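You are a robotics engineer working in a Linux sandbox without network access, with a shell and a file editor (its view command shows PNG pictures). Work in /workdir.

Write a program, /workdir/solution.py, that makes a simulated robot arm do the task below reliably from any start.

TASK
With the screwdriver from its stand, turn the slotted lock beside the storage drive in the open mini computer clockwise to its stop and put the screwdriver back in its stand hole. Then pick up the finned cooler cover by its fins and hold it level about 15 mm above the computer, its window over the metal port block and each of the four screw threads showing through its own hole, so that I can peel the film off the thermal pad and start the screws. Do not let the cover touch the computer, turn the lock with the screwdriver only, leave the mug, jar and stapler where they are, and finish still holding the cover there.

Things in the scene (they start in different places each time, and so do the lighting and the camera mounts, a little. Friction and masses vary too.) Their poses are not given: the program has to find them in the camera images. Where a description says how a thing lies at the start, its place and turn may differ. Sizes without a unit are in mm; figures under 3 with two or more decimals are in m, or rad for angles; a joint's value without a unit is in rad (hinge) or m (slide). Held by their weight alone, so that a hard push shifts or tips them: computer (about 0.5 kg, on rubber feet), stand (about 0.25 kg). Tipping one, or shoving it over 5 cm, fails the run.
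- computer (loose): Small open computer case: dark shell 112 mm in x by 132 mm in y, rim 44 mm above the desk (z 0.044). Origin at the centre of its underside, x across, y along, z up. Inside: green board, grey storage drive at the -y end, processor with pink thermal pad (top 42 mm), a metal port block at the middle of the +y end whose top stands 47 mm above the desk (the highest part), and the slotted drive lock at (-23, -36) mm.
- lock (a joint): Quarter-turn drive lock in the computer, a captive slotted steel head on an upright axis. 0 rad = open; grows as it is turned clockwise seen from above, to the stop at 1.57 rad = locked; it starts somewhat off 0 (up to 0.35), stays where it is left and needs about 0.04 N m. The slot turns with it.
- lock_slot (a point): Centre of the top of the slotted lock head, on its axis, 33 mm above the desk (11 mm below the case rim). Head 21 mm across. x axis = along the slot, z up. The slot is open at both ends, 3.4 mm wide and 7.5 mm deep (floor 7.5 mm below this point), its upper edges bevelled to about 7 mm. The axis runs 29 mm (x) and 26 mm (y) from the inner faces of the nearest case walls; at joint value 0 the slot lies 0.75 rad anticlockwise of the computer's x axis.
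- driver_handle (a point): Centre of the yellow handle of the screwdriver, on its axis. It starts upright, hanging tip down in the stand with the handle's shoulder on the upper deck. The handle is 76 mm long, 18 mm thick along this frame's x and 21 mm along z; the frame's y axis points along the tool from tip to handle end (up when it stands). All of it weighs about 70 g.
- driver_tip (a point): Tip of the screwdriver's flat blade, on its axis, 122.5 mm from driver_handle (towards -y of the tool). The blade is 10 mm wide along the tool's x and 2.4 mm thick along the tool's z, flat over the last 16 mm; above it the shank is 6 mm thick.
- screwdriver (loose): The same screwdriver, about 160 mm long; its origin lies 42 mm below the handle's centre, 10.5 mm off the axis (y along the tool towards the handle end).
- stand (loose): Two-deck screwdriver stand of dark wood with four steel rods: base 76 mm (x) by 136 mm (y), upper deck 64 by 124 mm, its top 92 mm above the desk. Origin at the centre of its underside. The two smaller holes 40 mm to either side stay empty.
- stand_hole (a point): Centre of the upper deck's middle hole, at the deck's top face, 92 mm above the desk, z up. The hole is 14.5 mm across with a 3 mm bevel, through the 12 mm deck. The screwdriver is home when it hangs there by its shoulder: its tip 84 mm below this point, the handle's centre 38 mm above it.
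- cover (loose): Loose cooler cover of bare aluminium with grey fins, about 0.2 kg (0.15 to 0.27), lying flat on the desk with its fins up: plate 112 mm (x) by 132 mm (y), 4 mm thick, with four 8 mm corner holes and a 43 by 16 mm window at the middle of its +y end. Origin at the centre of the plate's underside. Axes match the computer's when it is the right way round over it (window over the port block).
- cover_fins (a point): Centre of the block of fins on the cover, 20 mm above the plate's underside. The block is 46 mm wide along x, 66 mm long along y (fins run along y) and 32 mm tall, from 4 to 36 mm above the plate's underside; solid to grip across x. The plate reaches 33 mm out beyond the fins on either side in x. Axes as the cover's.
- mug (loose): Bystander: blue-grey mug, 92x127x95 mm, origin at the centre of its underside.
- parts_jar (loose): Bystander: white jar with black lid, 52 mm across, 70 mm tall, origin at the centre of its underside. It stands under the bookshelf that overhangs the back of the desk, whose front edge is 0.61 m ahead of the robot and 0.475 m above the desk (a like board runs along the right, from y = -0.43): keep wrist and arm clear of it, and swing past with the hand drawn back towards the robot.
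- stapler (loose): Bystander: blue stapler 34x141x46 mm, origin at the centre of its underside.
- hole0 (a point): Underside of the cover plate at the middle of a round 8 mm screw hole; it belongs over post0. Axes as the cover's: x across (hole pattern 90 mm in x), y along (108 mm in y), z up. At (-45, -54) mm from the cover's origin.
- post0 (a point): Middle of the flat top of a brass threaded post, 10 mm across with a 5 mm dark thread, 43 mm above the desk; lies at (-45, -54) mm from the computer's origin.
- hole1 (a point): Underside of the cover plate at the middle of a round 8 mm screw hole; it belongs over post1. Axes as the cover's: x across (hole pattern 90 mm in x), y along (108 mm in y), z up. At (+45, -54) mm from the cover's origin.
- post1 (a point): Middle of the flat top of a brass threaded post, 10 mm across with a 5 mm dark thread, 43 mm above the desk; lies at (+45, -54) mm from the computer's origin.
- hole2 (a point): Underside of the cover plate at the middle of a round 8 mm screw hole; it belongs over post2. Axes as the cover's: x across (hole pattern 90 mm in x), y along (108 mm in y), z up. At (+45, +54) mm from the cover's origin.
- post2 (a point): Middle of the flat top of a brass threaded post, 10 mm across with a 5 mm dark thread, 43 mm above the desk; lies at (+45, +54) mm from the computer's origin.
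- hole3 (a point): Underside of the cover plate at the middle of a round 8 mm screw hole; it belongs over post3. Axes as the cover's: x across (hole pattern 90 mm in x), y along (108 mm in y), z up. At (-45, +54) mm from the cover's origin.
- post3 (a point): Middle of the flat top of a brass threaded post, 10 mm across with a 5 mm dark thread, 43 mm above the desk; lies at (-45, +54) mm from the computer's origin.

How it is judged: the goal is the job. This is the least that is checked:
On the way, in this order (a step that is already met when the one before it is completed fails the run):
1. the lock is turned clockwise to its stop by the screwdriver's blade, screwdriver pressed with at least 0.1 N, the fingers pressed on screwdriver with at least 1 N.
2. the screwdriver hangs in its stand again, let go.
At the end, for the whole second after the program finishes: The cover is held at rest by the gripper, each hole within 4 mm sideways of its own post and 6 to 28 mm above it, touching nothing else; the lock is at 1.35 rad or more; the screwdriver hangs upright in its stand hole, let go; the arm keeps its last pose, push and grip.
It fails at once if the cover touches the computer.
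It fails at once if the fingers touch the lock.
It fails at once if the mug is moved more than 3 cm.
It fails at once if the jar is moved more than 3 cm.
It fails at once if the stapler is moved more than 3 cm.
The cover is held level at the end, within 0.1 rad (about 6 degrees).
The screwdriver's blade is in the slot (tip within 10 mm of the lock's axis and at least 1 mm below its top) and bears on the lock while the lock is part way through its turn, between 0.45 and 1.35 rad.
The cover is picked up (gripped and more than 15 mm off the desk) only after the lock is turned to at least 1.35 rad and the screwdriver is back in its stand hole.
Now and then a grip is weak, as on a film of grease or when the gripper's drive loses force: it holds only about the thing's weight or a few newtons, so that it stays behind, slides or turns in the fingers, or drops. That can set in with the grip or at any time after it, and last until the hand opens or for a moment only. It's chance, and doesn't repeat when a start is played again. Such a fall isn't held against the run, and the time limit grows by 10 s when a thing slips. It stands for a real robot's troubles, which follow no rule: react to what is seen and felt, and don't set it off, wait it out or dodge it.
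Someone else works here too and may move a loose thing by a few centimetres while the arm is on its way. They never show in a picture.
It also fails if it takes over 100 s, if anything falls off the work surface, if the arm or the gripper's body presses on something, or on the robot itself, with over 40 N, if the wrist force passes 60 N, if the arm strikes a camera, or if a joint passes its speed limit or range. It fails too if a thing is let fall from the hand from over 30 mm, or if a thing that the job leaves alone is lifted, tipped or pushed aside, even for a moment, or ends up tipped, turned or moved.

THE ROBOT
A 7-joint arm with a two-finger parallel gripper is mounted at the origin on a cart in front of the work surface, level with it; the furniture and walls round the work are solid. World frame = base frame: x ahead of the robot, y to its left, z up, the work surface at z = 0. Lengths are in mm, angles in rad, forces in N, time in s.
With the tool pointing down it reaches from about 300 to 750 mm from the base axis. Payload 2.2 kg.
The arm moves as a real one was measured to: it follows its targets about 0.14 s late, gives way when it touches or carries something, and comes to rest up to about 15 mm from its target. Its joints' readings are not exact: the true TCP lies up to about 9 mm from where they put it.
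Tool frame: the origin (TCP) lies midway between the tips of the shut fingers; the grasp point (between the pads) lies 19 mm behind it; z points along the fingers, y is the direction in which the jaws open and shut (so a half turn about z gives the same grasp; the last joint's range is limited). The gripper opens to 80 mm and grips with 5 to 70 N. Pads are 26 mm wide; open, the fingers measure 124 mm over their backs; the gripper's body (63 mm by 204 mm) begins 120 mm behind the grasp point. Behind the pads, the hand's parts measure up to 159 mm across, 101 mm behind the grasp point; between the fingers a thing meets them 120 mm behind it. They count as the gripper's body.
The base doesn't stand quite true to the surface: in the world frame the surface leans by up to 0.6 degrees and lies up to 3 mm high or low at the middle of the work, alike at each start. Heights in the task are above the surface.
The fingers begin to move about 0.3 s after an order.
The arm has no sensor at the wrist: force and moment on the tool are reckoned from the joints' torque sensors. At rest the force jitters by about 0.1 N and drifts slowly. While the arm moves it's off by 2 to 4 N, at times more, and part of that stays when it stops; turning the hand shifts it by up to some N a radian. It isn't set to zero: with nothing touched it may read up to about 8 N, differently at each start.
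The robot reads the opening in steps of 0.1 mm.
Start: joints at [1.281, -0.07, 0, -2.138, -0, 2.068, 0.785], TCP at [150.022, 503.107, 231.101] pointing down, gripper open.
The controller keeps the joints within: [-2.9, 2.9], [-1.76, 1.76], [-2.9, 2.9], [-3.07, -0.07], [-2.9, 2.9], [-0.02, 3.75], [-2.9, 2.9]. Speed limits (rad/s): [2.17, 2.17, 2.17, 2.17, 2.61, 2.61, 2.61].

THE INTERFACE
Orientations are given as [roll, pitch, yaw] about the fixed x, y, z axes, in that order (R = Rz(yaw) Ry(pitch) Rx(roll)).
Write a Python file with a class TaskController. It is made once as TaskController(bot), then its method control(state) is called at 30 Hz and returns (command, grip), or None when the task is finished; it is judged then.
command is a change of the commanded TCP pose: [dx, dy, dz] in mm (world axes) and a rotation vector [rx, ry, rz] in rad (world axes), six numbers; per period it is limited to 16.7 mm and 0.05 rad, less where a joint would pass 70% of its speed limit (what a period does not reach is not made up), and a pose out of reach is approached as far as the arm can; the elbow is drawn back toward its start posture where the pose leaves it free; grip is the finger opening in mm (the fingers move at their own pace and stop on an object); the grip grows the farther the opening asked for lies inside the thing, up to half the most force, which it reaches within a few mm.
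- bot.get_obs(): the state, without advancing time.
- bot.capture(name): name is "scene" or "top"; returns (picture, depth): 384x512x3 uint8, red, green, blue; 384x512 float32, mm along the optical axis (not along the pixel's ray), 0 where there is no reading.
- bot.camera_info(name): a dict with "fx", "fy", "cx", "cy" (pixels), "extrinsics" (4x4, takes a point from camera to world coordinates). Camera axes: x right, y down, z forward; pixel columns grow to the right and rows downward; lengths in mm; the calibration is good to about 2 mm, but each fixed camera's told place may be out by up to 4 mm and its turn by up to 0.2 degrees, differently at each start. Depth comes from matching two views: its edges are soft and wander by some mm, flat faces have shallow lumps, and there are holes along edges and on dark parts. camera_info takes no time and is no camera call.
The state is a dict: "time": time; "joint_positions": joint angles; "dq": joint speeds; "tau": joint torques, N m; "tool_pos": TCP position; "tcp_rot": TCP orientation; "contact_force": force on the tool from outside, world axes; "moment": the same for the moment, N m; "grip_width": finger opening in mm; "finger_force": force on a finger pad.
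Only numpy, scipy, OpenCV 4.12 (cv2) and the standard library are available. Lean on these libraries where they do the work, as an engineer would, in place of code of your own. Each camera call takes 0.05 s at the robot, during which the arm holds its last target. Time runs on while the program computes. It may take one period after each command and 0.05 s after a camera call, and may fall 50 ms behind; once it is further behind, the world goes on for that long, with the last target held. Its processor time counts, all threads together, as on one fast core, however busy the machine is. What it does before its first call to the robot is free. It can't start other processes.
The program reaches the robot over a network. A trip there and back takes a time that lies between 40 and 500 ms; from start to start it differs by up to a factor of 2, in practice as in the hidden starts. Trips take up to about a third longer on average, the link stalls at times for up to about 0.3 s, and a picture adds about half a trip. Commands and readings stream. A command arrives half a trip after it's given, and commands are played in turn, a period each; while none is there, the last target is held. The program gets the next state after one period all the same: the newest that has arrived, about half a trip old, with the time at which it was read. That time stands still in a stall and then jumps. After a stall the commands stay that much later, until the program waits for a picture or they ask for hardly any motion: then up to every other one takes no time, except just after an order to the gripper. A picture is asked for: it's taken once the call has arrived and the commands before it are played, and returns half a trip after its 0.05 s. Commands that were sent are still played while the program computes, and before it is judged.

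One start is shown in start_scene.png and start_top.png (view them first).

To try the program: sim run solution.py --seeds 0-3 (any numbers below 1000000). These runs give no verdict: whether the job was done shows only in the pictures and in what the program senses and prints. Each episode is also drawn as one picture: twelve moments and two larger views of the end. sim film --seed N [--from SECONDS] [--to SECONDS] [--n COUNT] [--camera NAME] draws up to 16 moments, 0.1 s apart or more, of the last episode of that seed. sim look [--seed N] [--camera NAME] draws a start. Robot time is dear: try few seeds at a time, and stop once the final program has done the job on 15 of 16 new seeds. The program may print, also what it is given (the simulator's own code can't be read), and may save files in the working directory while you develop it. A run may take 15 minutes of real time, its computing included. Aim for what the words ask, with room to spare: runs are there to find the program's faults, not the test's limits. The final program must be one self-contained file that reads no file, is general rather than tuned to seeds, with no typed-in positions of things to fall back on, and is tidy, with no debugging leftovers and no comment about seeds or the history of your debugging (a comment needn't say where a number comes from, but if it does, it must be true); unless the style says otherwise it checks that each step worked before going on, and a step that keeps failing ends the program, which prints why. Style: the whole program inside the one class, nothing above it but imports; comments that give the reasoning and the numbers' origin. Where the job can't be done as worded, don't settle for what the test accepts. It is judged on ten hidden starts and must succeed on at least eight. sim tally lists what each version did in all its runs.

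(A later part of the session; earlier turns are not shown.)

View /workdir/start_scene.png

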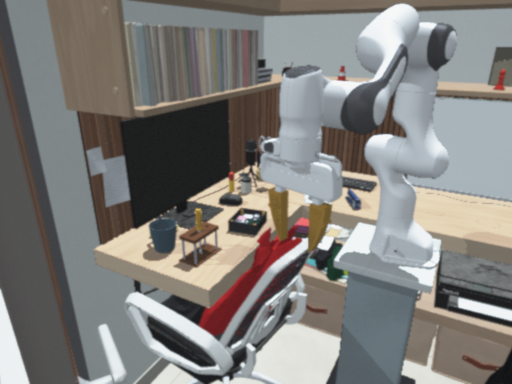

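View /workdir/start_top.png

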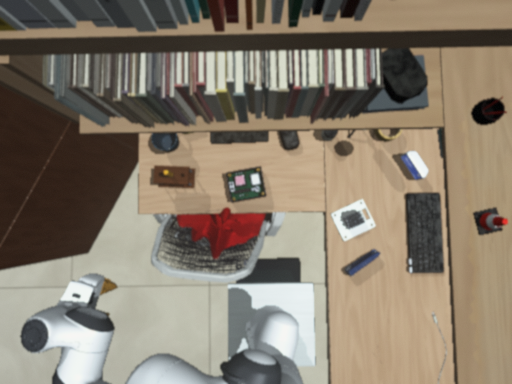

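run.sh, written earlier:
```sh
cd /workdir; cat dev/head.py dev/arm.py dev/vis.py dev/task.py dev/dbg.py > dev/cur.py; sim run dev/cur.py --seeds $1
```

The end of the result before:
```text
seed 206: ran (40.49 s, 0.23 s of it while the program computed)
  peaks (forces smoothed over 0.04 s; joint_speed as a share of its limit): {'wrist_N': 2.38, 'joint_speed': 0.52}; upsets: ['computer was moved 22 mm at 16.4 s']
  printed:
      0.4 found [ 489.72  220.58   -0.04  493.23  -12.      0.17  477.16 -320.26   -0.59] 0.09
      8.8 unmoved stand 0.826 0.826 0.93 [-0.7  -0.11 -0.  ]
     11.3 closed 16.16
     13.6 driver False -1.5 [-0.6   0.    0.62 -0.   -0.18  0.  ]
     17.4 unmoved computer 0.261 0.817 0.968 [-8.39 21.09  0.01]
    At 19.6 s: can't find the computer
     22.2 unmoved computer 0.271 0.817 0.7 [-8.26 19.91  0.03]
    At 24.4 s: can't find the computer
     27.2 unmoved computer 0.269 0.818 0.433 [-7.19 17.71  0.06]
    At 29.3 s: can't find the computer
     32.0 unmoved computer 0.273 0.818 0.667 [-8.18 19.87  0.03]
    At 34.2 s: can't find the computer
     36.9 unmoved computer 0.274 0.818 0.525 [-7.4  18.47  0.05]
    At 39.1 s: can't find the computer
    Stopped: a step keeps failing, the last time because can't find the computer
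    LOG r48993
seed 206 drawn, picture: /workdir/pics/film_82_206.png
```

```bash
cd /workdir && cat dev/vis.py
```

```bash
cd /workdir && cat dev/task.py; cat dev/show.py dev/s2.py dev/t1.py dev/run.sh
```

```text
    # ------------------------------------------------------------------ estimate
    # One Kalman filter holds everything that is uncertain. Seeing the fingers and the things
    # in the same pictures ties them together, so camera and joint errors largely cancel.
    CAMERA = {"top": slice(0, 6), "scene": slice(6, 12)}      # shift and turn of each mount
    DESK = slice(12, 15)                                      # height and two slopes
    JOINTS = slice(15, 22)                                    # errors of the joint readings
    LYING = {"computer": slice(22, 25), "stand": slice(25, 28), "cover": slice(28, 31)}
    SLIP = slice(31, 37)                                      # held thing against its nominal place
    BODIES = ("computer", "stand", "cover", "hand", "driver")
    BIAS = 37                                                 # then per body and camera: u, v, swelling
    DESK_MIDDLE = (500.0, 0.0)                                # only the pivot of the desk's slopes

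    def start_estimate(self):
        self.lens = {name: self.bot.camera_info(name) for name in self.CAMERA}
        # Spreads follow the stated bounds: 4 mm, 0.2 degrees, 3 mm, 0.6 degrees, 9 mm at the TCP.
        sigma = np.r_[[2.5] * 3, [0.0022] * 3, [2.5] * 3, [0.0022] * 3, 2, 0.007, 0.007,
                      [0.005] * 7, [1e-3] * 15, [0.12, 0.12, 0.15] * 2 * len(self.BODIES)]
        # Where a tapering finger ends is much less certain than where its middle lies.
        sigma[self.bias("hand", "top")] = 0.15, 0.6, 0.25
        sigma[self.bias("hand", "scene")] = 0.12, 0.3, 0.15
        self.x = np.zeros(len(sigma))
        self.P = np.diag(sigma ** 2)
        self.held = None
        self.cover_rest = 0.0      # height of what the loose cover lies on
        self.in_hand = np.eye(4)

    def forget(self, part, sigma):
        self.P[part, :] = 0
        self.P[:, part] = 0
        self.loosen(part, sigma)

    def loosen(self, part, sigma):
        self.P[part, part] += np.diag(np.square(sigma))

    def desk(self, x):
        height, along_x, along_y = x[self.DESK]
        T = self.frame((*self.DESK_MIDDLE, height), (along_y, -along_x, 0))
        return T @ self.frame((-self.DESK_MIDDLE[0], -self.DESK_MIDDLE[1], 0))

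    def place(self, body, x=None, q=None):
        """World pose of a camera or body for estimate x and joint readings q."""
        x = self.x if x is None else x
        if body in self.CAMERA:
            error, T = x[self.CAMERA[body]], np.array(self.lens[body]["extrinsics"], float)
            T[:3, :3] = self.frame(turn=error[3:])[:3, :3] @ T[:3, :3]
            T[:3, 3] += error[:3]
            return T
        if body == "hand" or body == self.held:
            q = self.state["joint_positions"] if q is None else q
            T = self.kinematics(q + x[self.JOINTS])[0]
            slip = x[self.SLIP]
            return T if body == "hand" else T @ self.frame(slip[:3], slip[3:]) @ self.in_hand
        return self.lying(body, x[self.spot(body)], x)

    def spot(self, body):
        """Where a lying body's x, y and yaw are kept. "cover's place" stays on the desk when the cover is held."""
        return self.LYING[body.removesuffix("'s place")]

    def lying(self, body, pose, x):
        height = self.cover_rest if body.startswith("cover") else 0.0
        return self.desk(x) @ self.frame((pose[0], pose[1], height), (0, 0, pose[2]))

    def twists(self, body, q=None):
        """How a body moves per unit of each estimated value: velocity at the world origin
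        and rate of turn, 6 x n."""
        if body in self.CAMERA:
            parts = [self.CAMERA[body]]
        elif body == "hand" or body == self.held:
            parts = [self.JOINTS] if body == "hand" else [self.JOINTS, self.SLIP]
        else:
            parts = [self.DESK, self.spot(body)]
        A = np.zeros((6, len(self.x)))
        back = np.linalg.inv(self.place(body, q=q))
        for i in np.r_[tuple(parts)]:
            x = self.x.copy()
            x[i] += 1e-5
            D = (self.place(body, x, q) @ back - np.eye(4)) / 1e-5
            A[:, i] = D[0, 3], D[1, 3], D[2, 3], D[2, 1], D[0, 2], D[1, 0]
        return A

    def correct(self, H, residual, noise):
        """Kalman update; noise is the covariance of the residuals."""
        gain = np.linalg.solve(H @ self.P @ H.T + noise, H @ self.P).T
        self.x = self.x + gain @ residual
        self.P = self.P - gain @ H @ self.P
        self.P = (self.P + self.P.T) / 2

    # ------------------------------------------------------------------ pictures
    def shoot(self, camera):
        """Take a picture and derive the fields the features are found in.

        'cold' is blue minus a share of red, chosen so that the desk gives zero in sun and
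        shade alike. Bare metal is then positive; fingers, handle and brass are negative."""
        rgb, depth = self.bot.capture(camera)
        self.state = self.bot.get_obs()
        rgb = rgb.astype(np.float32)
        shot = {"camera": camera, "rgb": rgb, "depth": depth,
                "q": np.array(self.state["joint_positions"]), "width": self.state["grip_width"]}
        if camera not in self.tint:
            self.survey_desk(shot)
        # The lens blurs light, not pixel values, so edges lie true only in squared values.
        for suffix, image, power in (("", rgb, 1), ("_light", rgb * rgb / 150, 2)):
            red, green, blue = cv2.split(image)
            cold = blue - self.tint[camera] ** power * red
            fields = {"cold": cold, "warm": -cold, "dark": -0.5 * green, "pink": red - green, "rgb": image}
            shot.update({name + suffix: field for name, field in fields.items()})
        shot["nearest"] = cv2.erode(np.where(depth > 0, depth, 1e4).astype(np.float32),
                                    np.ones((7, 7), np.uint8))
        return shot

    def cloud(self, shot):
        """Each pixel's position over the desk (NaN without depth)."""
        lens, depth = self.lens[shot["camera"]], shot["depth"]
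        v, u = np.indices(depth.shape, np.float32)
        z = np.where(depth > 0, depth, np.float32("nan"))
        rays = cv2.merge([(u - float(lens["cx"])) / float(lens["fx"]) * z,
                          (v - float(lens["cy"])) / float(lens["fy"]) * z, z])
        T = np.linalg.inv(self.desk(self.x)) @ self.place(shot["camera"])
        return cv2.transform(rays, T[:3])

    @staticmethod
    def in_reach(points):
        return (points[..., 0] > 200) & (np.hypot(points[..., 0], points[..., 1]) < 780)

    def survey_desk(self, shot):
        """Take the desk's colour, and its plane as this camera's depth sees it."""
        camera, points = shot["camera"], self.cloud(shot)
        flat = self.in_reach(points) & (np.abs(points[..., 2]) < 13)
        flat = cv2.erode(flat.astype(np.uint8), np.ones((3, 3), np.uint8)) > 0
        colour = np.median(shot["rgb"][flat], axis=0)
        self.tint[camera] = float(colour[2] / colour[0])
        points = points[flat].astype(float)
        terms = np.c_[np.ones(len(points)), points[:, :2] - self.DESK_MIDDLE]
        keep = np.ones(len(points), bool)
        for _ in range(3):
            plane = np.linalg.lstsq(terms[keep], points[keep, 2], rcond=None)[0]
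            off = points[:, 2] - terms @ plane
            keep = np.abs(off) < 2.5 * off[keep].std()
        A = self.twists(camera)
        H = -np.array([A[2] + A[3] * self.DESK_MIDDLE[1] - A[4] * self.DESK_MIDDLE[0], -A[4], A[3]])
        H[:, self.DESK] = np.eye(3)
        # The lumps in the depth limit the fit, more so in the slanting view.
        sigma = [0.7, 0.003, 0.0012] if camera == "top" else [1.0, 0.006, 0.003]
        self.correct(H, plane, np.diag(np.square(sigma)))

    def project(self, camera, world):
        """Pixels and depths of world points."""
        lens = self.lens[camera]
        p = self.apply(np.linalg.inv(self.place(camera)), world)
        uv = p[..., :2] / p[..., 2:] * (lens["fx"], lens["fy"]) + (lens["cx"], lens["cy"])
        return uv, p[..., 2]

    @staticmethod
    def sample(field, uv, how=cv2.INTER_LINEAR):
        grid = np.ascontiguousarray(uv, np.float32).reshape(len(uv), -1, 2)
        values = cv2.remap(field, grid, None, how, borderMode=cv2.BORDER_REPLICATE)
        return values.reshape(uv.shape[:-1] + field.shape[2:])

    # ------------------------------------------------------------------ shapes
    # Finger sections (distance behind the tip, half width, thickness), measured in pictures.
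    FINGER = ((0.7, 12.7, 2.9), (40, 12.6, 21.6), (80, 12.2, 36.6), (112, 12.2, 38.7))
    POSTS = np.array([[-45, -54, 43], [45, -54, 43], [45, 54, 43], [-45, 54, 43.0]])
    SHOULDER = 84.5       # where the handle begins, above the tip
    LOCK = np.array([-23, -36, 33.0])

    @staticmethod
    def box(width, length, bottom, top, y=0.0):
        return np.array([[i * width / 2, y + j * length / 2, z]
                         for i in (-1, 1) for j in (-1, 1) for z in (bottom, top)])

    @staticmethod
    def rod(*sections):
        """Round body about the z axis from (height, radius) pairs."""
        angles = np.arange(12) * np.pi / 6
        return np.array([[r * np.cos(a), r * np.sin(a), z] for z, r in sections for a in angles])

    def fingers(self, width):
        return [np.array([[i * half, side * (width / 2 + t), -back]
                          for back, half, thick in self.FINGER for i in (-1, 1) for t in (0, thick)])
                for side in (-1, 1)]

    def parts(self, body, shot):
        """Convex parts of a body: corners, field in which it is brighter than its surround
        (None if it only hides others), least contrast."""
        if body == "hand":
            return [(finger, "warm", 7) for finger in self.fingers(shot["width"])]
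        if body == "driver":
            return []
        if body == "cover":
            return [(self.box(112, 132, 0, 4), "cold", 8), (self.box(46, 66, 4, 36), None, 0)]
        if body == "computer":
            return [(self.box(112, 132, 0, 44), "dark", 8)]
        if shot["camera"] == "top":
            deck = [(self.box(64, 124, 92, 92), "warm", 4), (self.box(76, 136, 6, 6), "warm", 4)]
        else:
            deck = [(self.box(64, 124, 80, 92), "dark", 8), (self.box(76, 136, 0, 6), None, 0)]
        if self.driver_home:
            deck.append((self.rod((96, 9), (163, 9.5), (168, 6)), "warm", 12))
        return deck

    def spots(self, body, camera):
        """Small warm blobs: the brass post tops (from the side only the near two are blobs,
        the far ones show their shafts) and the end of the handle from above."""
        if body == "computer":
            # From above a little of the shaft shows too, which puts the blob 3 mm lower.
            return self.POSTS - (0, 0, 3) if camera == "top" else self.POSTS[2:]
        if body == "stand" and self.driver_home and camera == "top":
            return np.array([[0, 0, 166.0]])
        return np.zeros((0, 3))

    def outlines(self, body, shot):
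        T = self.place(body, q=shot["q"])
        return [cv2.convexHull(self.project(shot["camera"], self.apply(T, corners))[0].astype(np.float32))
                for corners, _, _ in self.parts(body, shot)]

    def features(self, body, shot, T):
        """Features of a body at pose T that the camera should see, as a list of
        (kind, field, least contrast, body points, image normals)."""
        camera = shot["camera"]
        parts = self.parts(body, shot)
        pixels = [self.project(camera, self.apply(T, corners))[0].astype(np.float32)
                  for corners, _, _ in parts]
        hulls = [cv2.convexHull(uv, returnPoints=False).ravel() for uv in pixels]
        outlines = [uv[hull] for uv, hull in zip(pixels, hulls)]
        if body != "hand":
            outlines += self.outlines("hand", shot)
        if body != "cover" and self.held == "cover":
            outlines += self.outlines("cover", shot)[:1]

        def clear(uv, own, margin):
            return all(cv2.pointPolygonTest(other, (float(uv[0]), float(uv[1])), True) < -margin
                       for j, other in enumerate(outlines) if j != own)

        margin = 0 if (body, camera) == ("stand", "top") else 2
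        found = []
        for i, (corners, field, contrast) in enumerate(parts):
            handle = body == "stand" and i == 2
            if field is None or handle and camera == "top":
                continue
            points, normals = [], []
            for a, b in zip(hulls[i], np.roll(hulls[i], -1)):
                edge = pixels[i][b] - pixels[i][a]
                length = np.hypot(*edge)
                count = int(length / 2.2 + 0.5)
                for s in (np.arange(count) + 0.5) / max(count, 1):
                    point, uv = corners[a] + s * (corners[b] - corners[a]), pixels[i][a] + s * edge
                    if (handle or clear(uv, i, margin)) and not (body == "hand" and point[2] < -100):
                        points.append(point)
                        normals.append((edge[1] / length, -edge[0] / length))
            found.append(("edge", field, contrast, np.reshape(points, (-1, 3)), np.reshape(normals, (-1, 2))))
        spots = self.spots(body, camera)
        if body == "computer" and self.held == "cover":
            spots = spots[[clear(uv, 0, 2) for uv in self.project(camera, self.apply(T, spots))[0]]]
        if body == "driver":
            shank = np.outer(np.linspace(8, 72, 11), (0, 0, 1))
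            ends = self.project(camera, self.apply(T, shank[[-1, 0]]))[0]
            down = (ends[1] - ends[0]) / np.linalg.norm(ends[1] - ends[0])
            found.append(("line", "rgb", 8, shank, np.tile((down[1], -down[0]), (len(shank), 1))))
        found.append(("spot", "warm", 6, spots, np.zeros((len(spots), 2))))
        return [f for f in found if len(f[3])]

    def in_view(self, shot, uv, depth):
        """False where something much nearer to the camera is in the way."""
        inside = (uv > 4).all(-1) & (uv < np.array(shot["depth"].shape[::-1]) - 5).all(-1)
        return inside & (self.sample(shot["nearest"], uv, cv2.INTER_NEAREST) > depth - 110)

    def response(self, shot, kind, field, uv, normals, how=cv2.INTER_LINEAR):
        """Contrast of features placed at uv (last axes: feature, xy)."""
        def at(offset):
            return self.sample(shot[field], uv + offset, how)

        if kind == "edge":
            step = at(-normals) - at(normals)
            return np.linalg.norm(step, axis=-1) if shot[field].ndim == 3 else step
        if kind == "line":
            left, middle, right = at(-2.2 * normals), at(0), at(2.2 * normals)
            return (np.linalg.norm(middle - (left + right) / 2, axis=-1)
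                    - 0.4 * np.linalg.norm(left - right, axis=-1))
        ring = np.array([[2.5, 0], [-2.5, 0], [0, 2.5], [0, -2.5]])
        return at(0) - np.mean([at(r) for r in ring], 0)

    def search(self, body, shot, T, shifts):
        """Share of a body's features that answer when it is moved from T by each world shift."""
        total, weight = 0, 0
        for kind, field, contrast, points, normals in self.features(body, shot, T):
            uv, depth = self.project(shot["camera"], self.apply(T, points) + shifts[:, None])
            answer = np.tanh(self.response(shot, kind, field, uv, normals) / (3 * contrast))
            worth = 5 if kind == "spot" else 1
            total = total + worth * (answer * self.in_view(shot, uv, depth)).sum(1)
            weight += worth * len(points)
        return total / max(weight, 1) + np.zeros(len(shifts))

    def measure(self, body, shot):
        """Sub-pixel offsets of the features from where the estimate puts them.
        Returns world points, image directions, offsets, spreads and the count looked for."""
        camera, T = shot["camera"], self.place(body, q=shot["q"])
        rows, wanted = [], 0
        for kind, field, contrast, points, normals in self.features(body, shot, T):
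            world = self.apply(T, points)
            uv, depth = self.project(camera, world)
            du, dv, swelling = self.x[self.bias(body, camera)]
            uv = uv + (du, dv) + swelling * normals * (kind == "edge")
            seen = self.in_view(shot, uv, depth)
            wanted += seen.sum()
            if kind != "spot":
                steps, across = np.arange(-2, 2.01, 0.25), normals[:, None]
                line = uv[:, None] + steps[:, None] * across
                side = 0.6 * across[..., ::-1] * (1, -1)
                # Warm things can be darker or lighter than their surround: use any change of colour.
                fine = "rgb_light" if field == "warm" else field + "_light"
                plain, light = (sum(self.response(shot, kind, name, line + k * side, across, cv2.INTER_CUBIC)
                                    for k in (-1, 1)) / 2 for name in (field, fine))
                near = np.abs(steps - steps[plain.argmax(1), None]) < 1.3
                n, k = np.arange(len(uv)), np.where(near, light, -np.inf).argmax(1)
                m = np.clip(k, 2, len(steps) - 3)
                a, b, c = light[n, m - 2], light[n, m], light[n, m + 2]
                offset = steps[m] + 0.25 * (a - c) / np.minimum(a - 2 * b + c, -1e-3)
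                good = seen & (plain.max(1) > contrast) & (np.abs(offset) < 1.9) & (np.abs(offset - steps[k]) < 0.6)
                sigma = 0.7 if (body, camera) == ("computer", "top") else 0.35    # its shadow adjoins
                rows += [(world[i], normals[i], offset[i], sigma, float(kind == "edge"))
                         for i in np.flatnonzero(good)]
                continue
            grid = np.stack(np.meshgrid(*[np.arange(-3, 3.1, 0.5)] * 2), -1).reshape(-1, 2)
            window = np.exp(-(grid ** 2).sum(1) / (2 * 1.6 ** 2))
            for i in np.flatnonzero(seen):
                centre = uv[i].copy()
                for _ in range(8):
                    patch = self.sample(shot[field], centre + grid)
                    mass = np.maximum(patch - max(0.0, 0.3 * patch.max()), 0) * window
                    centre += mass @ grid / max(mass.sum(), 1e-6)
                offset = centre - uv[i]
                if patch.max() > contrast and np.hypot(*offset) < 2.5:
                    rows += [(world[i], axis, offset @ axis, 0.15, 0.0) for axis in np.eye(2)]
        return [np.array(column) for column in zip(*rows)], wanted

    def bias(self, body, camera):
        start = self.BIAS + 6 * self.BODIES.index(body) + 3 * (camera == "scene")
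        return slice(start, start + 3)

    def sensitivity(self, body, shot, A, world, normals, is_edge):
        """Change of the offsets along normals per unit of each estimated value."""
        camera = shot["camera"]
        uv = self.project(camera, world)[0]
        g = np.stack([((self.project(camera, world + 0.1 * e)[0] - uv) * normals).sum(1) * 10
                      for e in np.eye(3)], 1)
        H = np.c_[g, np.cross(world, g)] @ A
        H[:, self.bias(body, camera)] = np.c_[normals, is_edge]
        return H

    def refine(self, body, shot, shift=(0, 0, 0)):
        """Iterated, outlier-weighted update from one picture, starting with the body moved by
        shift. Returns the share of the visible features that fit (0 if there are too few,
        and then nothing is changed)."""
        camera, prior, spread = shot["camera"], self.x.copy(), self.P.copy()
        A = self.twists(body, shot["q"]) - self.twists(camera)
        if np.any(shift):
            centre = self.place(body, q=shot["q"])[:3, 3]
            H = self.sensitivity(body, shot, A, np.array([centre] * 2), np.eye(2), np.zeros(2))
            jump = self.project(camera, centre + shift)[0] - self.project(camera, centre)[0]
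            self.correct(H, jump, 0.01 * np.eye(2))
        for scale in (1.2, 0.7, 0.45, 0.45):
            rows, wanted = self.measure(body, shot)
            if not rows or len(rows[0]) < 6:
                self.x, self.P = prior, spread
                return 0.0
            world, normals, offsets, sigma, is_edge = rows
            H = self.sensitivity(body, shot, A, world, normals, is_edge)
            # Besides each feature's own scatter, a picture has a small error common to all;
            # shadows and the fingers' taper make it larger up and down in the slanting view.
            common = normals * ((0.1, 0.25) if camera == "scene" else (0.1, 0.1))
            noise = np.diag(sigma ** 2 * (1 + (offsets / scale) ** 2) ** 2)
            noise += common @ common.T + 0.1 ** 2 * np.outer(is_edge, is_edge)
            residual = offsets + H @ (self.x - prior)
            self.x, self.P = prior, spread
            self.correct(H, residual, noise)
        return float((np.abs(offsets) < 0.7).sum() / max(wanted, len(offsets)))

    @staticmethod
    def shifts(reach, step, axes=np.eye(3)[:2]):
        line = np.arange(-int(reach / step), int(reach / step) + 1) * step
        return np.stack(np.meshgrid(line, line), -1).reshape(-1, 2) @ axes

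    def see(self, body, shot, reach):
        """Update from a body that is about where it is expected, first sought within reach mm across the view."""
        shifts = self.shifts(reach, 2.0, self.place(shot["camera"])[:3, :2].T)
        score = self.search(body, shot, self.place(body, q=shot["q"]), shifts)
        return self.refine(body, shot, shifts[score.argmax()]) if score.max() > 0.1 else 0.0

    def see_held(self, shot, drops, tips):
        """Update from the held thing, which may have sunk by one of drops and swung about the
        jaws' axis by one of tips. Returns the fit and the slip (drop, swing) that it settled for."""
        body, x, P = self.held, self.x.copy(), self.P.copy()
        guesses = []
        for tip in tips:
            self.x[self.SLIP][4] = tip
            score = self.search(body, shot, self.place(body, q=shot["q"]), np.outer(drops, (0, 0, -1)))
            guesses.append((score.max(), drops[score.argmax()], tip))
        _, drop, tip = max(guesses)
        self.x[self.SLIP][[2, 4]] = x[self.SLIP][2] + drop, tip
        self.loosen(self.SLIP, [1, 0, 2, 0, 0.04, 0])
        slid_fit, slid = self.refine(body, shot), (self.x, self.P)
        self.x, self.P = x.copy(), P
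        fit = self.refine(body, shot)
        self.note('   held',body,fit,slid_fit,(slid[0]-x)[self.SLIP][[2,4]])
        # Clutter in the background can favour a false slip by up to about 0.2.
        if slid_fit < fit + 0.27:
            return fit, (0.0, 0.0)
        self.x, self.P = slid
        return slid_fit, (self.x - x)[self.SLIP][[2, 4]]

    def best_pose(self, body, shot, centre, yaws, reach):
        """Best (score, [x, y, yaw]) of a lying body on a grid about centre."""
        shifts, best = self.shifts(reach, 3.0), (-1.0, None)
        for yaw in yaws:
            T = self.lying(body, (*centre, yaw), self.x)
            score = self.search(body, shot, T, shifts)
            if score.max() > best[0]:
                best = (score.max(), np.r_[centre + shifts[score.argmax(), :2], yaw])
        return best

    def detect(self, body, shot):
        """Find a lying body anywhere in a top picture."""
        if "points" not in shot:
            shot["points"] = self.cloud(shot)
        points = shot["points"]
        z, (red, green, blue) = points[..., 2], cv2.split(shot["rgb"])
        if body == "computer":
            mask, size = (z > 5) & (z < 55) & (green > 1.25 * red) & (green > blue + 4), (100, 120)
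        elif body == "stand":
            mask, size = (z > 75) & (z < 108) & (red > 1.25 * green) & (red < 2.4 * green), (60, 120)
        else:
            mask = (np.abs(z - self.cover_rest - 18) < 30) & (shot["cold"] > 0.13 * blue) & (blue > 70)
            size = (112, 132)
        mask = (mask & self.in_reach(points)).astype(np.uint8)
        count, labels, stats, _ = cv2.connectedComponentsWithStats(
            cv2.morphologyEx(mask, cv2.MORPH_CLOSE, np.ones((5, 5), np.uint8)))
        best = (0.3, None)
        for i in np.flatnonzero(stats[1:, cv2.CC_STAT_AREA] > 120) + 1:
            centre, sides, angle = cv2.minAreaRect(points[(labels == i) & (mask > 0)][:, :2].copy())
            if np.abs(np.sort(sides) - size).max() > 35:
                continue
            yaws = np.radians(angle) + np.add.outer([0, np.pi / 2], [-0.07, 0, 0.07]).ravel()
            best = max(best, self.best_pose(body, shot, np.array(centre), yaws, 12), key=lambda b: b[0])
        if best[1] is None:
            return False
        pose = best[1]
        if body == "stand":
            pose[2] = (pose[2] + np.pi / 2) % np.pi - np.pi / 2
        else:
            # The outline fits both ways round. The cover's window shows the desk, and the
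            # computer's pad is pink; both lie towards the +y end.
            ends = []
            for yaw in (pose[2], pose[2] + np.pi):
                T = self.lying(body, (*pose[:2], yaw), self.x)
                field, y, z = ("pink", 22, 42) if body == "computer" else ("warm", 54, 2)
                row = self.apply(T, [[x, y, z] for x in range(-15, 16, 3)])
                ends.append(self.sample(shot[field], self.project("top", row)[0]).mean())
            if ends[1] > ends[0]:
                pose[2] += np.pi
            pose[2] = self.wrap(pose[2])
        saved = self.x.copy(), self.P.copy()
        self.x[self.LYING[body]] = pose
        self.forget(self.LYING[body], [15, 15, 0.2])
        if self.refine(body, shot) > 0.5:
            return True
        self.x, self.P = saved
        return False

    def unmoved(self, body, shot):
        """True, and the estimate is updated, if a lying body is seen where it was."""
        part, shifts = self.LYING[body], self.shifts(60, 4.0)
        score = self.search(body, shot, self.place(body), shifts)
        stay = score[np.hypot(shifts[:, 0], shifts[:, 1]) < 6].max()
        # A move along the line of sight hardly shows in the score, so also fit it freely.
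        x, P = self.x.copy(), self.P.copy()
        self.loosen(part, [20, 20, 0.1])
        fit = self.refine(body, shot)
        change = self.x[part] - x[part]
        self.x, self.P = x, P
        self.note('unmoved',body,stay,score.max(),fit,change)
        # In place, the free fit stays within about 5 mm; a move is one of centimetres.
        if stay < max(0.15, score.max() - 0.15) or fit < 0.5 or np.hypot(*change[:2]) > 7 or abs(change[2]) > 0.08:
            return False
        self.loosen(part, [0.2, 0.2, 0.002])
        return self.refine(body, shot) > 0.4

    def lock_angle(self, shot):
        """Angle of the lock, from the bright tab that turns with it: it points along the
        computer's +y when open and at the drive when locked. None if the lock is hidden."""
        angles = np.arange(-0.7, 2.31, 0.05)
        rays = np.stack([np.sin(angles), np.cos(angles), 0 * angles], 1)
        # The arc runs through the gap between head and drive, a little below the head's top.
        uv, depth = self.project("top", self.point("computer", self.LOCK + (0, 0, -4) + 13.5 * rays))
        if not self.in_view(shot, uv, depth).all():
            return None
        shine = self.sample(shot["rgb_light"], uv, cv2.INTER_CUBIC)[:, 0]
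        peak = angles[np.convolve(shine, np.ones(11), "same").argmax()]
        mass = np.maximum(shine - 0.6 * shine.max(), 0) * (np.abs(angles - peak) < 0.55)
        return float(mass @ angles / mass.sum()) if mass.any() else None

    def yellowness(self, shot, world):
        """Red minus blue as a share of all: 0.18 to 0.32 on the handle, 0.1 on the desk, 0 on steel."""
        rgb = self.sample(shot["rgb"], self.project(shot["camera"], world)[0])
        return (rgb[..., 0] - rgb[..., 2]) / (rgb.sum(-1) + 1)

    def handle_in_stand(self, shot):
        axis = self.point("stand", np.outer(np.arange(102, 155, 4), (0, 0, 1)))
        return np.percentile(self.yellowness(shot, axis), 15) > 0.145

    def driver_drop(self, shot):
        """How far the held screwdriver's shoulder, where steel turns to yellow, lies below
        its estimated place."""
        z = np.arange(10.0, 126)
        axis = self.apply(self.place("driver", q=shot["q"]), np.outer(z, (0, 0, 1)))
        yellow = np.minimum(self.yellowness(shot, axis), 0.27)
        rise = np.correlate(yellow, np.r_[-np.ones(8), 0, np.ones(8)], "valid")
        return self.SHOULDER - z[8 + rise.argmax()]
```

```text
    # ------------------------------------------------------------------ running the job
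    class Setback(Exception):
        """A step went wrong in a way that another try may mend."""

    def __init__(self, bot):
        self.bot = bot
        self.state = bot.get_obs()
        self.tint = {}
        self.driver_home = True
        self.driver_twist = 0.0    # turn of the hanging screwdriver against the stand
        self.lock = None
        self.width = 0.0           # opening when the held thing was gripped
        self.weak = 0              # periods for which the grip has been weak
        self.disturbed = False     # the screwdriver may have shifted since it was last measured
        self.put_down = False      # the held thing is to go back to its place
        self.cover_lost = False    # if the hand is empty, the cover must be sought
        self.way = 0.0             # the hand's yaw against the cover
        self.start_estimate()
        self.start_servo()
        self.job = self.run()

    def control(self, state):
        """The job is a generator that yields once a period; trouble with the grip is thrown into it."""
        self.state = state
        trouble = self.watch_grip()
        try:
            if trouble:
                self.job.throw(self.Setback(trouble))
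            else:
                next(self.job)
        except StopIteration:
            return None
        except RuntimeError as problem:
            print("Stopped:", problem)
            return None
        return self.servo(), self.grip

    def watch_grip(self):
        """A sound grip reads 35 N and keeps its opening."""
        if not self.held:
            return None
        if self.state["grip_width"] < self.width - 8:
            lost, self.held, self.push, self.grip = self.held, None, np.zeros(3), 80.0
            if lost == "driver":
                # If it stayed in the stand, it hangs turned as the hand is now.
                yaw = self.hand_pose(self.hand(), self.ref[5])[5]
                self.driver_twist = yaw - self.yaw_of("stand") - np.pi / 2
            return f"the {lost} slipped out of the fingers"
        self.weak = self.weak + 1 if self.state["finger_force"] < 25 else 0
        if self.weak == 1: self.note('FALTER',self.state["finger_force"],self.state["grip_width"])
        self.disturbed = self.disturbed or self.weak > 0
        # A brief dip only calls for a fresh look; after 0.7 s the thing is put back and gripped anew.
        if self.weak > 20 and not self.put_down:
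            self.put_down = True
            return f"the grip on the {self.held} stays weak"
        return None

    def run(self):
        yield from self.survey()
        yield from self.persist(self.lock_drive)
        yield from self.persist(self.present_cover)

    def persist(self, step):
        for _ in range(5):
            try:
                yield from step()
                return
            except self.Setback as problem:
                print(f"At {self.state['time']:.1f} s: {problem}")
                reason = problem
        raise RuntimeError(f"a step keeps failing, the last time because {reason}")

    # ------------------------------------------------------------------ moving about
    # The TCP crosses at this height: fingers and cover then clear the standing handle (168)
    # and a held screwdriver's tip the stand (92), while the hand stays under the shelves.
    CROSSING = 208.0

    def point(self, body, local):
        return self.apply(self.place(body), local)

    def yaw_of(self, body):
        return self.x[self.spot(body)][2]

    def tie(self, a, local_a, b, local_b, directions, sigma):
        """Tell the filter that two body points coincide along the given world directions."""
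        p = self.point(a, local_a)
        directions = np.asarray(directions, float)
        H = np.c_[directions, np.cross(p, directions)] @ (self.twists(a) - self.twists(b))
        self.correct(H, directions @ (self.point(b, local_b) - p), np.diag(np.square(sigma)))

    @staticmethod
    def lean(p):
        """Tip, about x and y, that keeps a wrist above p some 10 mm from the shelves
        (edges at x = 610 and y = -430, 475 up; the wrist's radius is about 44)."""
        return np.array([min(0, p[1] + 376), min(0, 556 - p[0])]) / (475 - p[2])

    def over(self, body, local, yaw, forward=0.0):
        """Hand pose that puts the origin of what it holds (or else the TCP) on a point of a
        lying body, with the hand at the given yaw. It leans forward by as much as asked
        or as the shelves demand, and not at all if forward is None."""
        T = self.place(body) @ self.frame(local, (0, 0, yaw - self.yaw_of(body)))
        if forward is not None:
            lean = np.minimum(self.lean(T[:3, 3]), (0, -forward))
            T[:3, :3] = self.frame(turn=(*lean, 0))[:3, :3] @ T[:3, :3]
        T = T @ np.diag([1.0, -1, -1, 1])
        if self.held:
            slip = self.x[self.SLIP]
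            T = T @ self.frame(-self.in_hand[:3, 3]) @ np.linalg.inv(self.frame(slip[:3], slip[3:]))
        return self.hand_pose(T, yaw)

    def travel(self, pose, height=CROSSING):
        """Rise to height, cross over and come down on pose."""
        def above(low):
            p = np.r_[low[:2], height]
            return np.r_[p, self.lean(p), low[5]]

        self.pressing = False
        if np.hypot(*(pose - self.ref)[:2]) > 12:
            if self.ref[2] < height - 20:
                yield from self.move(above(self.ref), 220)
            if pose[2] < height - 20:
                yield from self.move(above(pose))
                yield from self.move(pose, 220)
                return
        yield from self.move(pose, 400 if pose[2] > height - 20 else 220)

    def lower(self, pose, speed):
        """Move down to pose. If the hand runs into something it backs up and returns False."""
        start, rest = self.ref.copy(), self.state["contact_force"][2]
        for _ in self.move(pose, speed):
            yield
            # In motion the force reading is off by up to 4 N.
            if self.state["contact_force"][2] > rest + 8:
                yield from self.move(start, 220)
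                return False
        return True

    def hover(self, body, goal, height=CROSSING):
        """Go to goal() and make sure from there, at the last moment, that nobody has moved
        the body. Returns the picture."""
        confirmed = False
        for _ in range(3):
            yield from self.travel(goal(), height)
            yield from self.settle(2.0, longest=0.8)
            scene = self.shoot("scene")
            if not self.held:
                self.see("hand", scene, 4)
            if self.unmoved(body, scene) or confirmed:
                return scene
            before, height = self.point(body, (0, 0, 0)), self.CROSSING
            yield from self.overview(body)
            confirmed = np.linalg.norm(self.point(body, (0, 0, 0)) - before) < 5
            self.note('overview',body,self.point(body, (0, 0, 0)) - before)
        raise self.Setback(f"the {body} won't stay put")

    def step_aside(self, y):
        """Draw the arm out of the top camera's view of the desk around y."""
        aside = np.r_[470, y - 290 if y > 130 else y + 290, self.CROSSING, 0, 0, self.ref[5]]
        aside[5] = self.within_range(aside, aside[5])
        yield from self.travel(aside)
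        yield from self.wait(0.35)

    def overview(self, body):
        """Find a body afresh from above."""
        yield from self.step_aside(self.x[self.LYING[body]][1])
        if not self.detect(body, self.shoot("top")):
            raise self.Setback(f"can't find the {body}")

    @staticmethod
    def wrist_angle(p, yaw):
        """Where the last joint stands for an upright hand at p."""
        return np.pi / 4 + np.arctan2(p[1], p[0]) - yaw

    def within_range(self, p, yaw):
        """The nearest yaw that leaves the last joint 0.2 rad short of its limit."""
        angle = self.wrist_angle(p, yaw)
        return yaw + angle - np.clip(angle, -2.7, 2.7)

    def close_fingers(self):
        """Shut the fingers and return their opening once they press, or 0."""
        self.grip, steady = 0.0, 0
        for _ in range(round(2.0 / self.DT)):
            yield
            steady = steady + 1 if self.state["finger_force"] > 25 else 0
            if steady >= 4:
                self.note('closed',self.state["grip_width"])
                return self.state["grip_width"]
        return 0.0

    def hold(self, body, in_hand, weight):
        """From now on the body moves with the hand, which also bears its weight."""
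        self.held, self.in_hand, self.width = body, in_hand, self.state["grip_width"]
        self.weak, self.disturbed, self.put_down = 0, False, False
        self.x[self.SLIP] = 0
        self.push = np.array([0, 0, weight])

    def let_go(self, opening):
        self.grip, self.held = opening, None
        for _ in range(round(2.0 / self.DT)):
            yield
            if self.state["grip_width"] > opening - 15:
                break
        self.push, self.pressing = np.zeros(3), False

    # ------------------------------------------------------------------ first look
    def survey(self):
        """Find the things, then show the fingers to both cameras to tie the arm to them."""
        top, scene = self.shoot("top"), self.shoot("scene")
        for body in self.LYING:
            if not (self.detect(body, top) or self.detect(body, self.shoot("top"))):
                raise RuntimeError(f"can't find the {body}")
            self.see(body, scene, 14)
        self.lock = self.lock_angle(top)
        self.note('found',self.x[22:31],self.lock)
        self.see("hand", scene, 18)
        self.grip = 70.0
        # The side camera is poor at y, so the top one must give it: with the jaws along y the
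        # fingers look symmetric, and blur can't bias them. They lean forward from under the
        # wrist, and are shown against the bare desk between the things.
        eye = self.place("top")[:3, 3]
        ys = np.sort([self.x[part][1] for part in self.LYING.values()])
        shown = 0
        for y in eye[1] + 0.85 * ((ys[1:] + ys[:-1])[::-1] / 2 - eye[1]):
            yield from self.move([510, y, 215, (y - eye[1]) / 1200, -0.6, 0])
            yield from self.wait(0.4)
            top, scene = self.shoot("top"), self.shoot("scene")
            self.see("hand", scene, 10)
            shown += self.see("hand", top, 14) > 0.4
        if not shown:
            raise RuntimeError("can't make out the fingers")

    # ------------------------------------------------------------------ the lock
    TIP = 98.0     # from the TCP to the blade's tip, with the fingertips 14 mm above the shoulder
    LOCKED = 1.42  # the top camera reads the stop, 1.57, to about 0.1

    def lock_drive(self):
        """Lock the drive and hang the screwdriver up, from whatever state a setback has left."""
        if self.held and (self.put_down or self.lock is None):
            yield from self.return_driver()
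        if not (self.held or self.driver_home):
            yield from self.find_driver()
        if self.lock is None:
            yield from self.inspect_lock()
        if self.lock < self.LOCKED:
            if not self.held:
                yield from self.take_driver()
            yield from self.turn_lock()
            yield from self.return_driver()
            yield from self.inspect_lock()
            if self.lock < self.LOCKED:
                raise self.Setback(f"the lock has only come to {self.lock:.2f} rad")

    def at_stand(self, z):
        """Hand pose over the hole, with the jaws facing the handle's 18 mm flats (at first along
        the stand's x). The blade's width then lies along the jaws' axis."""
        return self.over("stand", (0, 0, z), self.yaw_of("stand") + self.driver_twist + np.pi / 2)

    def take_driver(self):
        self.grip = 70.0
        yield from self.hover("stand", lambda: self.at_stand(190))
        if not (yield from self.lower(self.at_stand(8 + self.TIP), 140)):
            raise self.Setback("the fingers met something on the way down to the handle")
        for twist in (0.4, -0.8, 1.2, -1.6, None):
            yield from self.settle(2.0, level=True)
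            width = yield from self.close_fingers()
            # The pads sink in by 1.8 mm, so the flats read 16.2; a slanted handle reads more.
            if 15 < width < 17.5:
                break
            yield from self.let_go(60.0)
            if width < 15 or twist is None:
                raise self.Setback("the fingers didn't close firmly on the handle's flats")
            self.driver_twist += twist
            yield from self.move(self.at_stand(8 + self.TIP))
        self.driver_home = False
        self.hold("driver", np.array([[0, 1, 0, 0], [1, 0, 0, 0], [0, 0, -1, self.TIP], [0, 0, 0, 1]]), 0.7)
        # The jaws centre the handle one way; the other ways it stays as it hung.
        self.forget(self.SLIP, [4, 0.3, 4, 0.004, 0.03, 0.02])
        along, _, down = self.hand()[:3, :3].T
        self.tie("driver", (0, 0, 117), "stand", (0, 0, 125), [along, down], [0.5, 0.5])
        self.tie("driver", (0, 0, 0), "stand", (0, 0, 8), [along], [0.8])
        self.loosen(self.LYING["stand"], [0.5, 0.5, 0.01])
        # What the jaws don't fix is then turned across the side camera's view, to be measured.
        sight = self.point("stand", (0, 0, 0)) - self.place("scene")[:3, 3]
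        self.driver_twist = np.arctan2(sight[1], sight[0]) - self.yaw_of("stand")
        self.loosen(self.SLIP, [1, 0, 0, 0, 0.01, 0])
        yield from self.move(self.at_stand(110), 170)
        yield from self.wait(0.3)
        self.check_driver(self.shoot("scene"), 8)

    def check_driver(self, scene, allowed=np.inf, broadside=True):
        """Measure the screwdriver in the fingers; if it has slid more than allowed, it must be gripped anew."""
        drop = self.driver_drop(scene)
        # The shoulder is only seen to a pixel, 4 mm, so less than that counts only after a weak grip.
        if self.disturbed or abs(drop) > 5:
            self.x[self.SLIP][2] += drop
            self.loosen(self.SLIP, [1, 0, 2, 0, 0.01, 0])
            self.disturbed = True
        self.note('driver',self.disturbed,drop,self.x[self.SLIP]*[1,1,1,100,100,100])
        if self.disturbed and broadside:
            self.see_held(scene, [0], np.arange(-0.2, 0.21, 0.02))
            self.disturbed = False
        else:
            fit=self.refine("driver", scene) #dbg self.refine("driver", scene)
            self.note('   shank',fit,self.x[self.SLIP]*[1,1,1,100,100,100])
        if abs(self.x[self.SLIP][2]) > allowed:
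            self.put_down = True
            raise self.Setback("the screwdriver slid in the fingers")

    def tip(self, body="computer"):
        """The blade's tip in a body's axes; in the computer's, measured from the lock's top."""
        tip = self.apply(np.linalg.inv(self.place(body)), self.point("driver", (0, 0, 0)))
< truncated lines 312-368 >
...    # that was the slot after all
                    chance *= 0.01 + (away < 1)
                else:
                    chance *= 1 - 0.95 * np.exp(-0.5 * (away / 1.7) ** 4)
            aim = places[np.convolve(chance, np.ones(11), "same").argmax()]
        self.put_down = self.disturbed = True
        raise self.Setback("the blade doesn't find the slot")

    def turn_lock(self):
        scene = yield from self.hover("computer", lambda: self.at_slot(0, 28))
        self.check_driver(scene, 15, broadside=False)
        yield from self.seat_blade()
        self.loosen(self.SLIP, [0.5, 0, 0, 0, 0.008, 0])     # it may now sit a little askew
        seat, self.lock = self.tip() @ self.across() * self.across() + (0, 0, -12), None
        # Play and give make the lock lag the hand by about 0.3 rad, and make the stop too soft
        # to feel. So the hand turns 0.5 rad past it, which is harmless, and a picture tells.
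        yield from self.move(self.at_lock(seat, 2.07), spin=1.1)
        yield from self.wait(0.2)
        self.note('turned',self.tip())
        yield from self.move(self.at_lock(seat, 1.65))
        yield from self.move(self.at_lock(seat + (0, 0, 30), 1.65), 80)

    def enter_stand(self):
        """Carry the screwdriver to the stand and put its blade through the hole."""
        height = self.CROSSING + max(0, self.x[self.SLIP][2])
        if self.ref[2] < height - 20:
            self.pressing = False
            yield from self.move(np.r_[self.ref[:2], height, self.ref[3:]], 220)
        if self.disturbed:
            self.check_driver(self.shoot("scene"), broadside=False)
        self.check_driver((yield from self.hover("stand", lambda: self.at_stand(112))))
        # The fit is tightest along the blade's width, where the side camera is poorest too.
        for nudge in (0, 4, -8):
            self.x[self.LYING["stand"]][:2] += nudge * self.hand()[:2, 1]
            yield from self.move(self.at_stand(102), 60)
            yield from self.settle(1.5, (0, 0, self.TIP), level=True)
            if (yield from self.lower(self.at_stand(62), 60)):
                return
        self.disturbed = True
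        yield from self.overview("stand")
        raise self.Setback("the blade doesn't go into the stand's hole")

    def return_driver(self):
        self.put_down = True
        tip = self.tip("stand")
        if np.hypot(*tip[:2]) > 8 or tip[2] > 80:
            yield from self.enter_stand()
        # The shoulder bears with the tip at 8 mm. Press on by 3, and by half of any slide in case
        # that was misjudged; if it has slid up, stop with the fingertips just off the deck.
        slide = self.x[self.SLIP][2]
        lowest = max(5 - max(slide, 0) / 2, 95 - self.TIP - slide)
        if not (yield from self.lower(self.at_stand(max(lowest, 5) + 10), 140)):
            yield from self.move(self.at_stand(112), 170)
            raise self.Setback("the screwdriver doesn't go down into its stand")
        self.pressing = True
        yield from self.move(self.at_stand(lowest), 40)
        yield from self.let_go(60.0)
        self.loosen(self.LYING["stand"], [1, 1, 0.01])
        yield from self.move(self.at_stand(200), 220)
        yield from self.wait(0.25)
        self.driver_home = self.handle_in_stand(self.shoot("scene"))
        if not self.driver_home:
            raise self.Setback("the screwdriver isn't hanging in its stand")

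    def inspect_lock(self):
        """Find the computer again, which the turn may have nudged, and read the lock."""
        for view in ("here", "over the cover", "aside"):
            if view == "over the cover":
                yield from self.travel(self.at_cover(self.CROSSING, self.cover_grasp()[0]))
                yield from self.wait(0.25)
            elif view == "aside":
                yield from self.step_aside(self.x[self.LYING["computer"]][1])
            top = self.shoot("top")
            before=self.x[22:25].copy() #dbg
            if self.detect("computer", top):
                self.lock = self.lock_angle(top)
                self.note('lock',view,self.lock,self.x[22:25]-before)
                if self.lock is not None:
                    return
        raise self.Setback("can't see the lock")

    def find_driver(self):
        """After a slip it mostly still hangs in the stand."""
        self.grip = 70.0
        yield from self.overview("stand")
        self.driver_home = self.handle_in_stand(self.shoot("scene"))
        if not self.driver_home:
            raise RuntimeError("the screwdriver has fallen, and this program can't stand it up again")

    # ------------------------------------------------------------------ the cover
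    FIN_GRIP = 12.0    # height of the fingertips over the plate's underside: 8 mm clear of the plate
    HOLD = 60.0        # the plate's underside ends 16 mm over the rim and 13 mm over the port block

    def at_cover(self, z, way):
        return self.over("cover's place", (0, 0, z), self.yaw_of("cover") + way)

    def cover_grasp(self):
        """The hand's yaw against the cover, and the turn on the spot that must come first
        when the last joint can reach neither grasp both here and over the computer."""
        options = []
        for way in np.pi * np.arange(-2.5, 3):
            here = self.wrist_angle(self.x[self.LYING["cover"]], self.yaw_of("cover") + way)
            there = self.wrist_angle(self.x[self.LYING["computer"]], self.yaw_of("computer") + self.wrap(way))
            options.append((max(abs(here), abs(there)), way, here))
        worst, way, here = min(options)
        if worst < 2.8:
            return way, 0.0
        _, way, here = min(options, key=lambda option: abs(option[2]))
        # Turning this grasp to 0.55 rad brings the opposite one to 2.6 rad.
        return way, np.copysign(0.55 - abs(here), -here)

    def present_cover(self):
        """Pick up the cover and hold it over the computer, from whatever state a setback has left."""
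        if self.held:
            yield from self.set_cover_down()
        if self.cover_lost:
            yield from self.find_cover()
        turn = yield from self.take_cover()
        if turn:
            self.x[self.LYING["cover"]][2] += turn
            yield from self.set_cover_down()
            yield from self.take_cover()
        yield from self.align_cover()

    def find_cover(self):
        """After a slip it lies somewhere under the hand's way: on the desk or on the computer."""
        self.grip = 80.0
        for y in (self.hand()[1, 3], -300, 300):
            yield from self.step_aside(y)
            top = self.shoot("top")
            for self.cover_rest in (0.0, 45.0):
                if self.detect("cover", top):
                    self.cover_lost = False
                    return
        raise RuntimeError("the cover has fallen and isn't lying flat in view")

    def take_cover(self):
        self.grip = 80.0
        yield from self.hover("cover", lambda: self.at_cover(62, self.cover_grasp()[0]))
        self.way, turn = self.cover_grasp()
        if not (yield from self.lower(self.at_cover(self.FIN_GRIP, self.way), 80)):
            raise self.Setback("the fingers met something on the way down to the fins")
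        yield from self.settle(2.0)
        width = yield from self.close_fingers()
        # The 46 mm block reads 44 when the pads have sunk in.
        if abs(width - 44) > 1.5:
            yield from self.let_go(80.0)
            self.cover_lost = width > 40
            raise self.Setback("the fingers didn't close firmly on the fins")
        self.cover_lost = True
        self.hold("cover", np.diag([1.0, -1, -1, 1]) @ self.frame((0, 0, -self.FIN_GRIP), (0, 0, -self.way)), 2.0)
        # The jaws centre and square it across the fins; the other ways it stays as it lay.
        self.forget(self.SLIP, [5, 0.3, 5, 0.004, 0.03, 0.004])
        along, _, down = self.hand()[:3, :3].T
        self.tie("cover", (0, 0, 0), "cover's place", (0, 0, 0), [along], [0.3])
        for y in (-66, 66):
            self.tie("cover", (0, y, 0), "cover's place", (0, y, 0), [down], [0.5])
        # A small lift shows that it comes along, and here the top camera may see a corner of it.
        yield from self.move(self.ref + (0, 0, 20, 0, 0, 0), 60)
        yield from self.wait(0.35)
        self.check_cover(self.shoot("scene"))
        return turn

    def check_cover(self, scene):
        """See that the cover hasn't sunk or tipped in the fingers, and measure it in both cameras."""
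        fit, (drop, swing) = self.see_held(scene, np.arange(0, 21, 2.0), np.arange(-0.35, 0.36, 0.07))
        if fit < 0.3 or drop > 3 or abs(swing) > 0.04:
            raise self.Setback("the cover slid in the fingers")
        p0=self.point("cover",(0,0,0))-self.point("computer",(0,0,0)) #dbg
        fit=self.refine("cover", self.shoot("top")) #dbg self.refine("cover", self.shoot("top"))
        self.note('   top',fit,self.point("cover",(0,0,0))-self.point("computer",(0,0,0))-p0,self.x[self.SLIP]*[1,1,1,100,100,100])

    def cover_height(self, goal):
        """A low fall does least harm, so the cover crosses just above the mug's 95 mm, unless
        the stand is near its way (the half diagonals of the two add up to 165 mm)."""
        a, b, stand = self.ref[:2], goal[:2], self.x[self.LYING["stand"]][:2]
        nearest = a + (b - a) * np.clip((stand - a) @ (b - a) / max((b - a) @ (b - a), 1), 0, 1)
        return self.CROSSING if np.linalg.norm(nearest - stand) < 175 else 130.0

    def set_cover_down(self):
        """Lay the cover where it was taken; opening the hand also ends a weak grip."""
        self.put_down = True
        goal = self.at_cover(25, self.way)
        yield from self.travel(goal, self.cover_height(goal))
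        self.pressing = True
        yield from self.move(self.at_cover(-2, self.way), 50)
        yield from self.wait(0.2)
        yield from self.let_go(80.0)
        self.loosen(self.LYING["cover"], [2, 2, 0.02])
        self.cover_lost = False

    def align_cover(self):
        def goal(z, forward=None):
            return self.over("computer", (0, 0, z), self.yaw_of("computer") + self.wrap(self.way), forward)

        # Leaning forward brings the cover out from under the wrist, into the top camera's view.
        scene = yield from self.hover("computer", lambda: goal(115, 0.3), self.cover_height(goal(115)))
        self.check_cover(scene)
        good, sought = 0, False
        for _ in range(7):
            yield from self.move(goal(self.HOLD), 70)
            yield from self.settle(0.8)
            scene = self.shoot("scene")
            # The cover hides part of the computer here, so a doubt is checked from above only once.
            if not self.unmoved("computer", scene) and not sought:
                good, sought = 0, True
                yield from self.overview("computer")
                yield from self.travel(goal(115, 0.0))
                continue
            self.check_cover(scene)
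            holes = self.point("cover", self.POSTS * (1, 1, 0))
            miss = self.apply(np.linalg.inv(self.place("computer")), holes) - self.POSTS
            self.note('final',miss.ravel())
            sideways = np.hypot(miss[:, 0], miss[:, 1]).max()
            upright = np.abs(miss[:, 2] - (self.HOLD - 43)).max()
            good = good + 1 if sideways < 2.0 and upright < 3 and not self.weak else 0
            # An 8 mm hole shows all of a 5 mm thread when it is within 1.5 mm. Two good looks
            # in a row also show that the cover isn't creeping out of the fingers.
            if good >= 2 and sideways < 1.0 or good >= 4:
                print(f"Done at {self.state['time']:.1f} s: holes within {sideways:.1f} mm of the posts.")
                return
        raise self.Setback("the cover doesn't settle over the posts")
import sys
from off import *
C=load(('head','arm','vis','task'))
def restore(d,s,which='after'):
    c=make(C,d['info'],s['before']['state']);c.__dict__.update({k:(v.copy() if hasattr(v,'copy') else v) for k,v in s[which].items() if k!='state'});c.bot.pic={s['cam']:(s['rgb'],s['depth'].astype('f4'))}
    return c,c.shoot(s['cam'])
if __name__=='__main__':
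    d=pickle.load(open('data/%s.pkl'%sys.argv[1],'rb'));ims=[]
    t0,t1=float(sys.argv[2]),float(sys.argv[3])
    for s in d['shots']:
        t=s['before']['state']['time']
        if not t0<=t<=t1: continue
        c,shot=restore(d,s)
        for b in sys.argv[4].split(','):
            if b=='raw':
                u,v=np.round(c.project(s['cam'],c.point('hand',(0,0,40)))[0])
                im=cv2.resize(cv2.getRectSubPix(s['rgb'][...,::-1].copy(),(71,71),(u,v)),(380,380),interpolation=cv2.INTER_CUBIC);cv2.putText(im,'%.1f'%t,(3,16),0,.55,(0,255,255),2);ims.append(im)
            elif b!='driver' or c.held=='driver': ims.append(draw(c,b,shot,size=380,txt='%.1f %s'%(t,b)))
    sheet(ims,5)
from show import *
d=pickle.load(open('data/%s.pkl'%sys.argv[1],'rb'));ims=[]
for a in sys.argv[2:]:
    t,cam,bs=a.split(':');s=min([s for s in d['shots'] if s['cam'][0]==cam],key=lambda s:abs(s['before']['state']['time']-float(t)))
    c,shot=restore(d,s)
    if s['before']['held']!=c.held: c,shot=restore(d,s,'before')
    for b in bs.split(','): ims.append(draw(c,b,shot,size=460,txt='%.1f %s'%(c.state['time'],b)))
sheet(ims,4)
from off import *
C=load();ims=[]
for f in sorted(glob.glob('data/g*'),key=lambda f:int(f[6:].split('_')[0])):
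    d=pickle.load(open(f,'rb'));c=make(C,{k:d[k+'_info'] for k in('top','scene')},d['obs']);c.bot.pic={k:d[k][0] for k in('top','scene')}
    t0=time.process_time();top=c.shoot('top');sc=c.shoot('scene');t1=time.process_time()
    ok=[c.detect(b,top) for b in c.LYING];t2=time.process_time()
    r=[c.see(b,sc,14) for b in c.LYING];t3=time.process_time()
    print(ok,np.array(r),c.x[22:31],'%.2f %.2f %.2f'%(t1-t0,t2-t1,t3-t2));print('     ',c.x[37:55])
    for b in c.LYING: ims+=[draw(c,b,top,size=320),draw(c,b,sc,size=320)]
sheet(ims[36:],6)
acc=[]
for f in sorted(glob.glob('data/g*')):
    d=pickle.load(open(f,'rb'));c=make(C,{k:d[k+'_info'] for k in('top','scene')},d['obs']);c.bot.pic={k:d[k][0] for k in('top','scene')}
    top=c.shoot('top')
    if not c.detect('computer',top): continue
    T=c.place('computer');g=np.stack(np.meshgrid(np.arange(70,-70,-.5),np.arange(60,-60,-.5)),-1)[...,::-1]
    def rect(z,fld): return c.sample(fld,c.project('top',c.apply(T,np.dstack([g,np.full(g.shape[:2],z)])))[0],cv2.INTER_CUBIC)
    p=rect(42,top['pink']);m=(abs(g[...,0]-12)<27)&(abs(g[...,1]-22)<27);w=np.clip((p-0)/20,0,1)*m
    print(c.x[22:25],'pad',(g*w[...,None]).sum((0,1))/w.sum(),np.sqrt(w.sum()/4))
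    acc.append(np.dstack([rect(33,np.ascontiguousarray(top['rgb'][...,k])) for k in(2,1,0)]).clip(0,255).astype('u1'))
sheet([cv2.resize(a,None,fx=1.6,fy=1.6) for a in acc],4,'b')
cd /workdir; cat dev/head.py dev/arm.py dev/vis.py dev/task.py dev/dbg.py > dev/cur.py; sim run dev/cur.py --seeds $1
```

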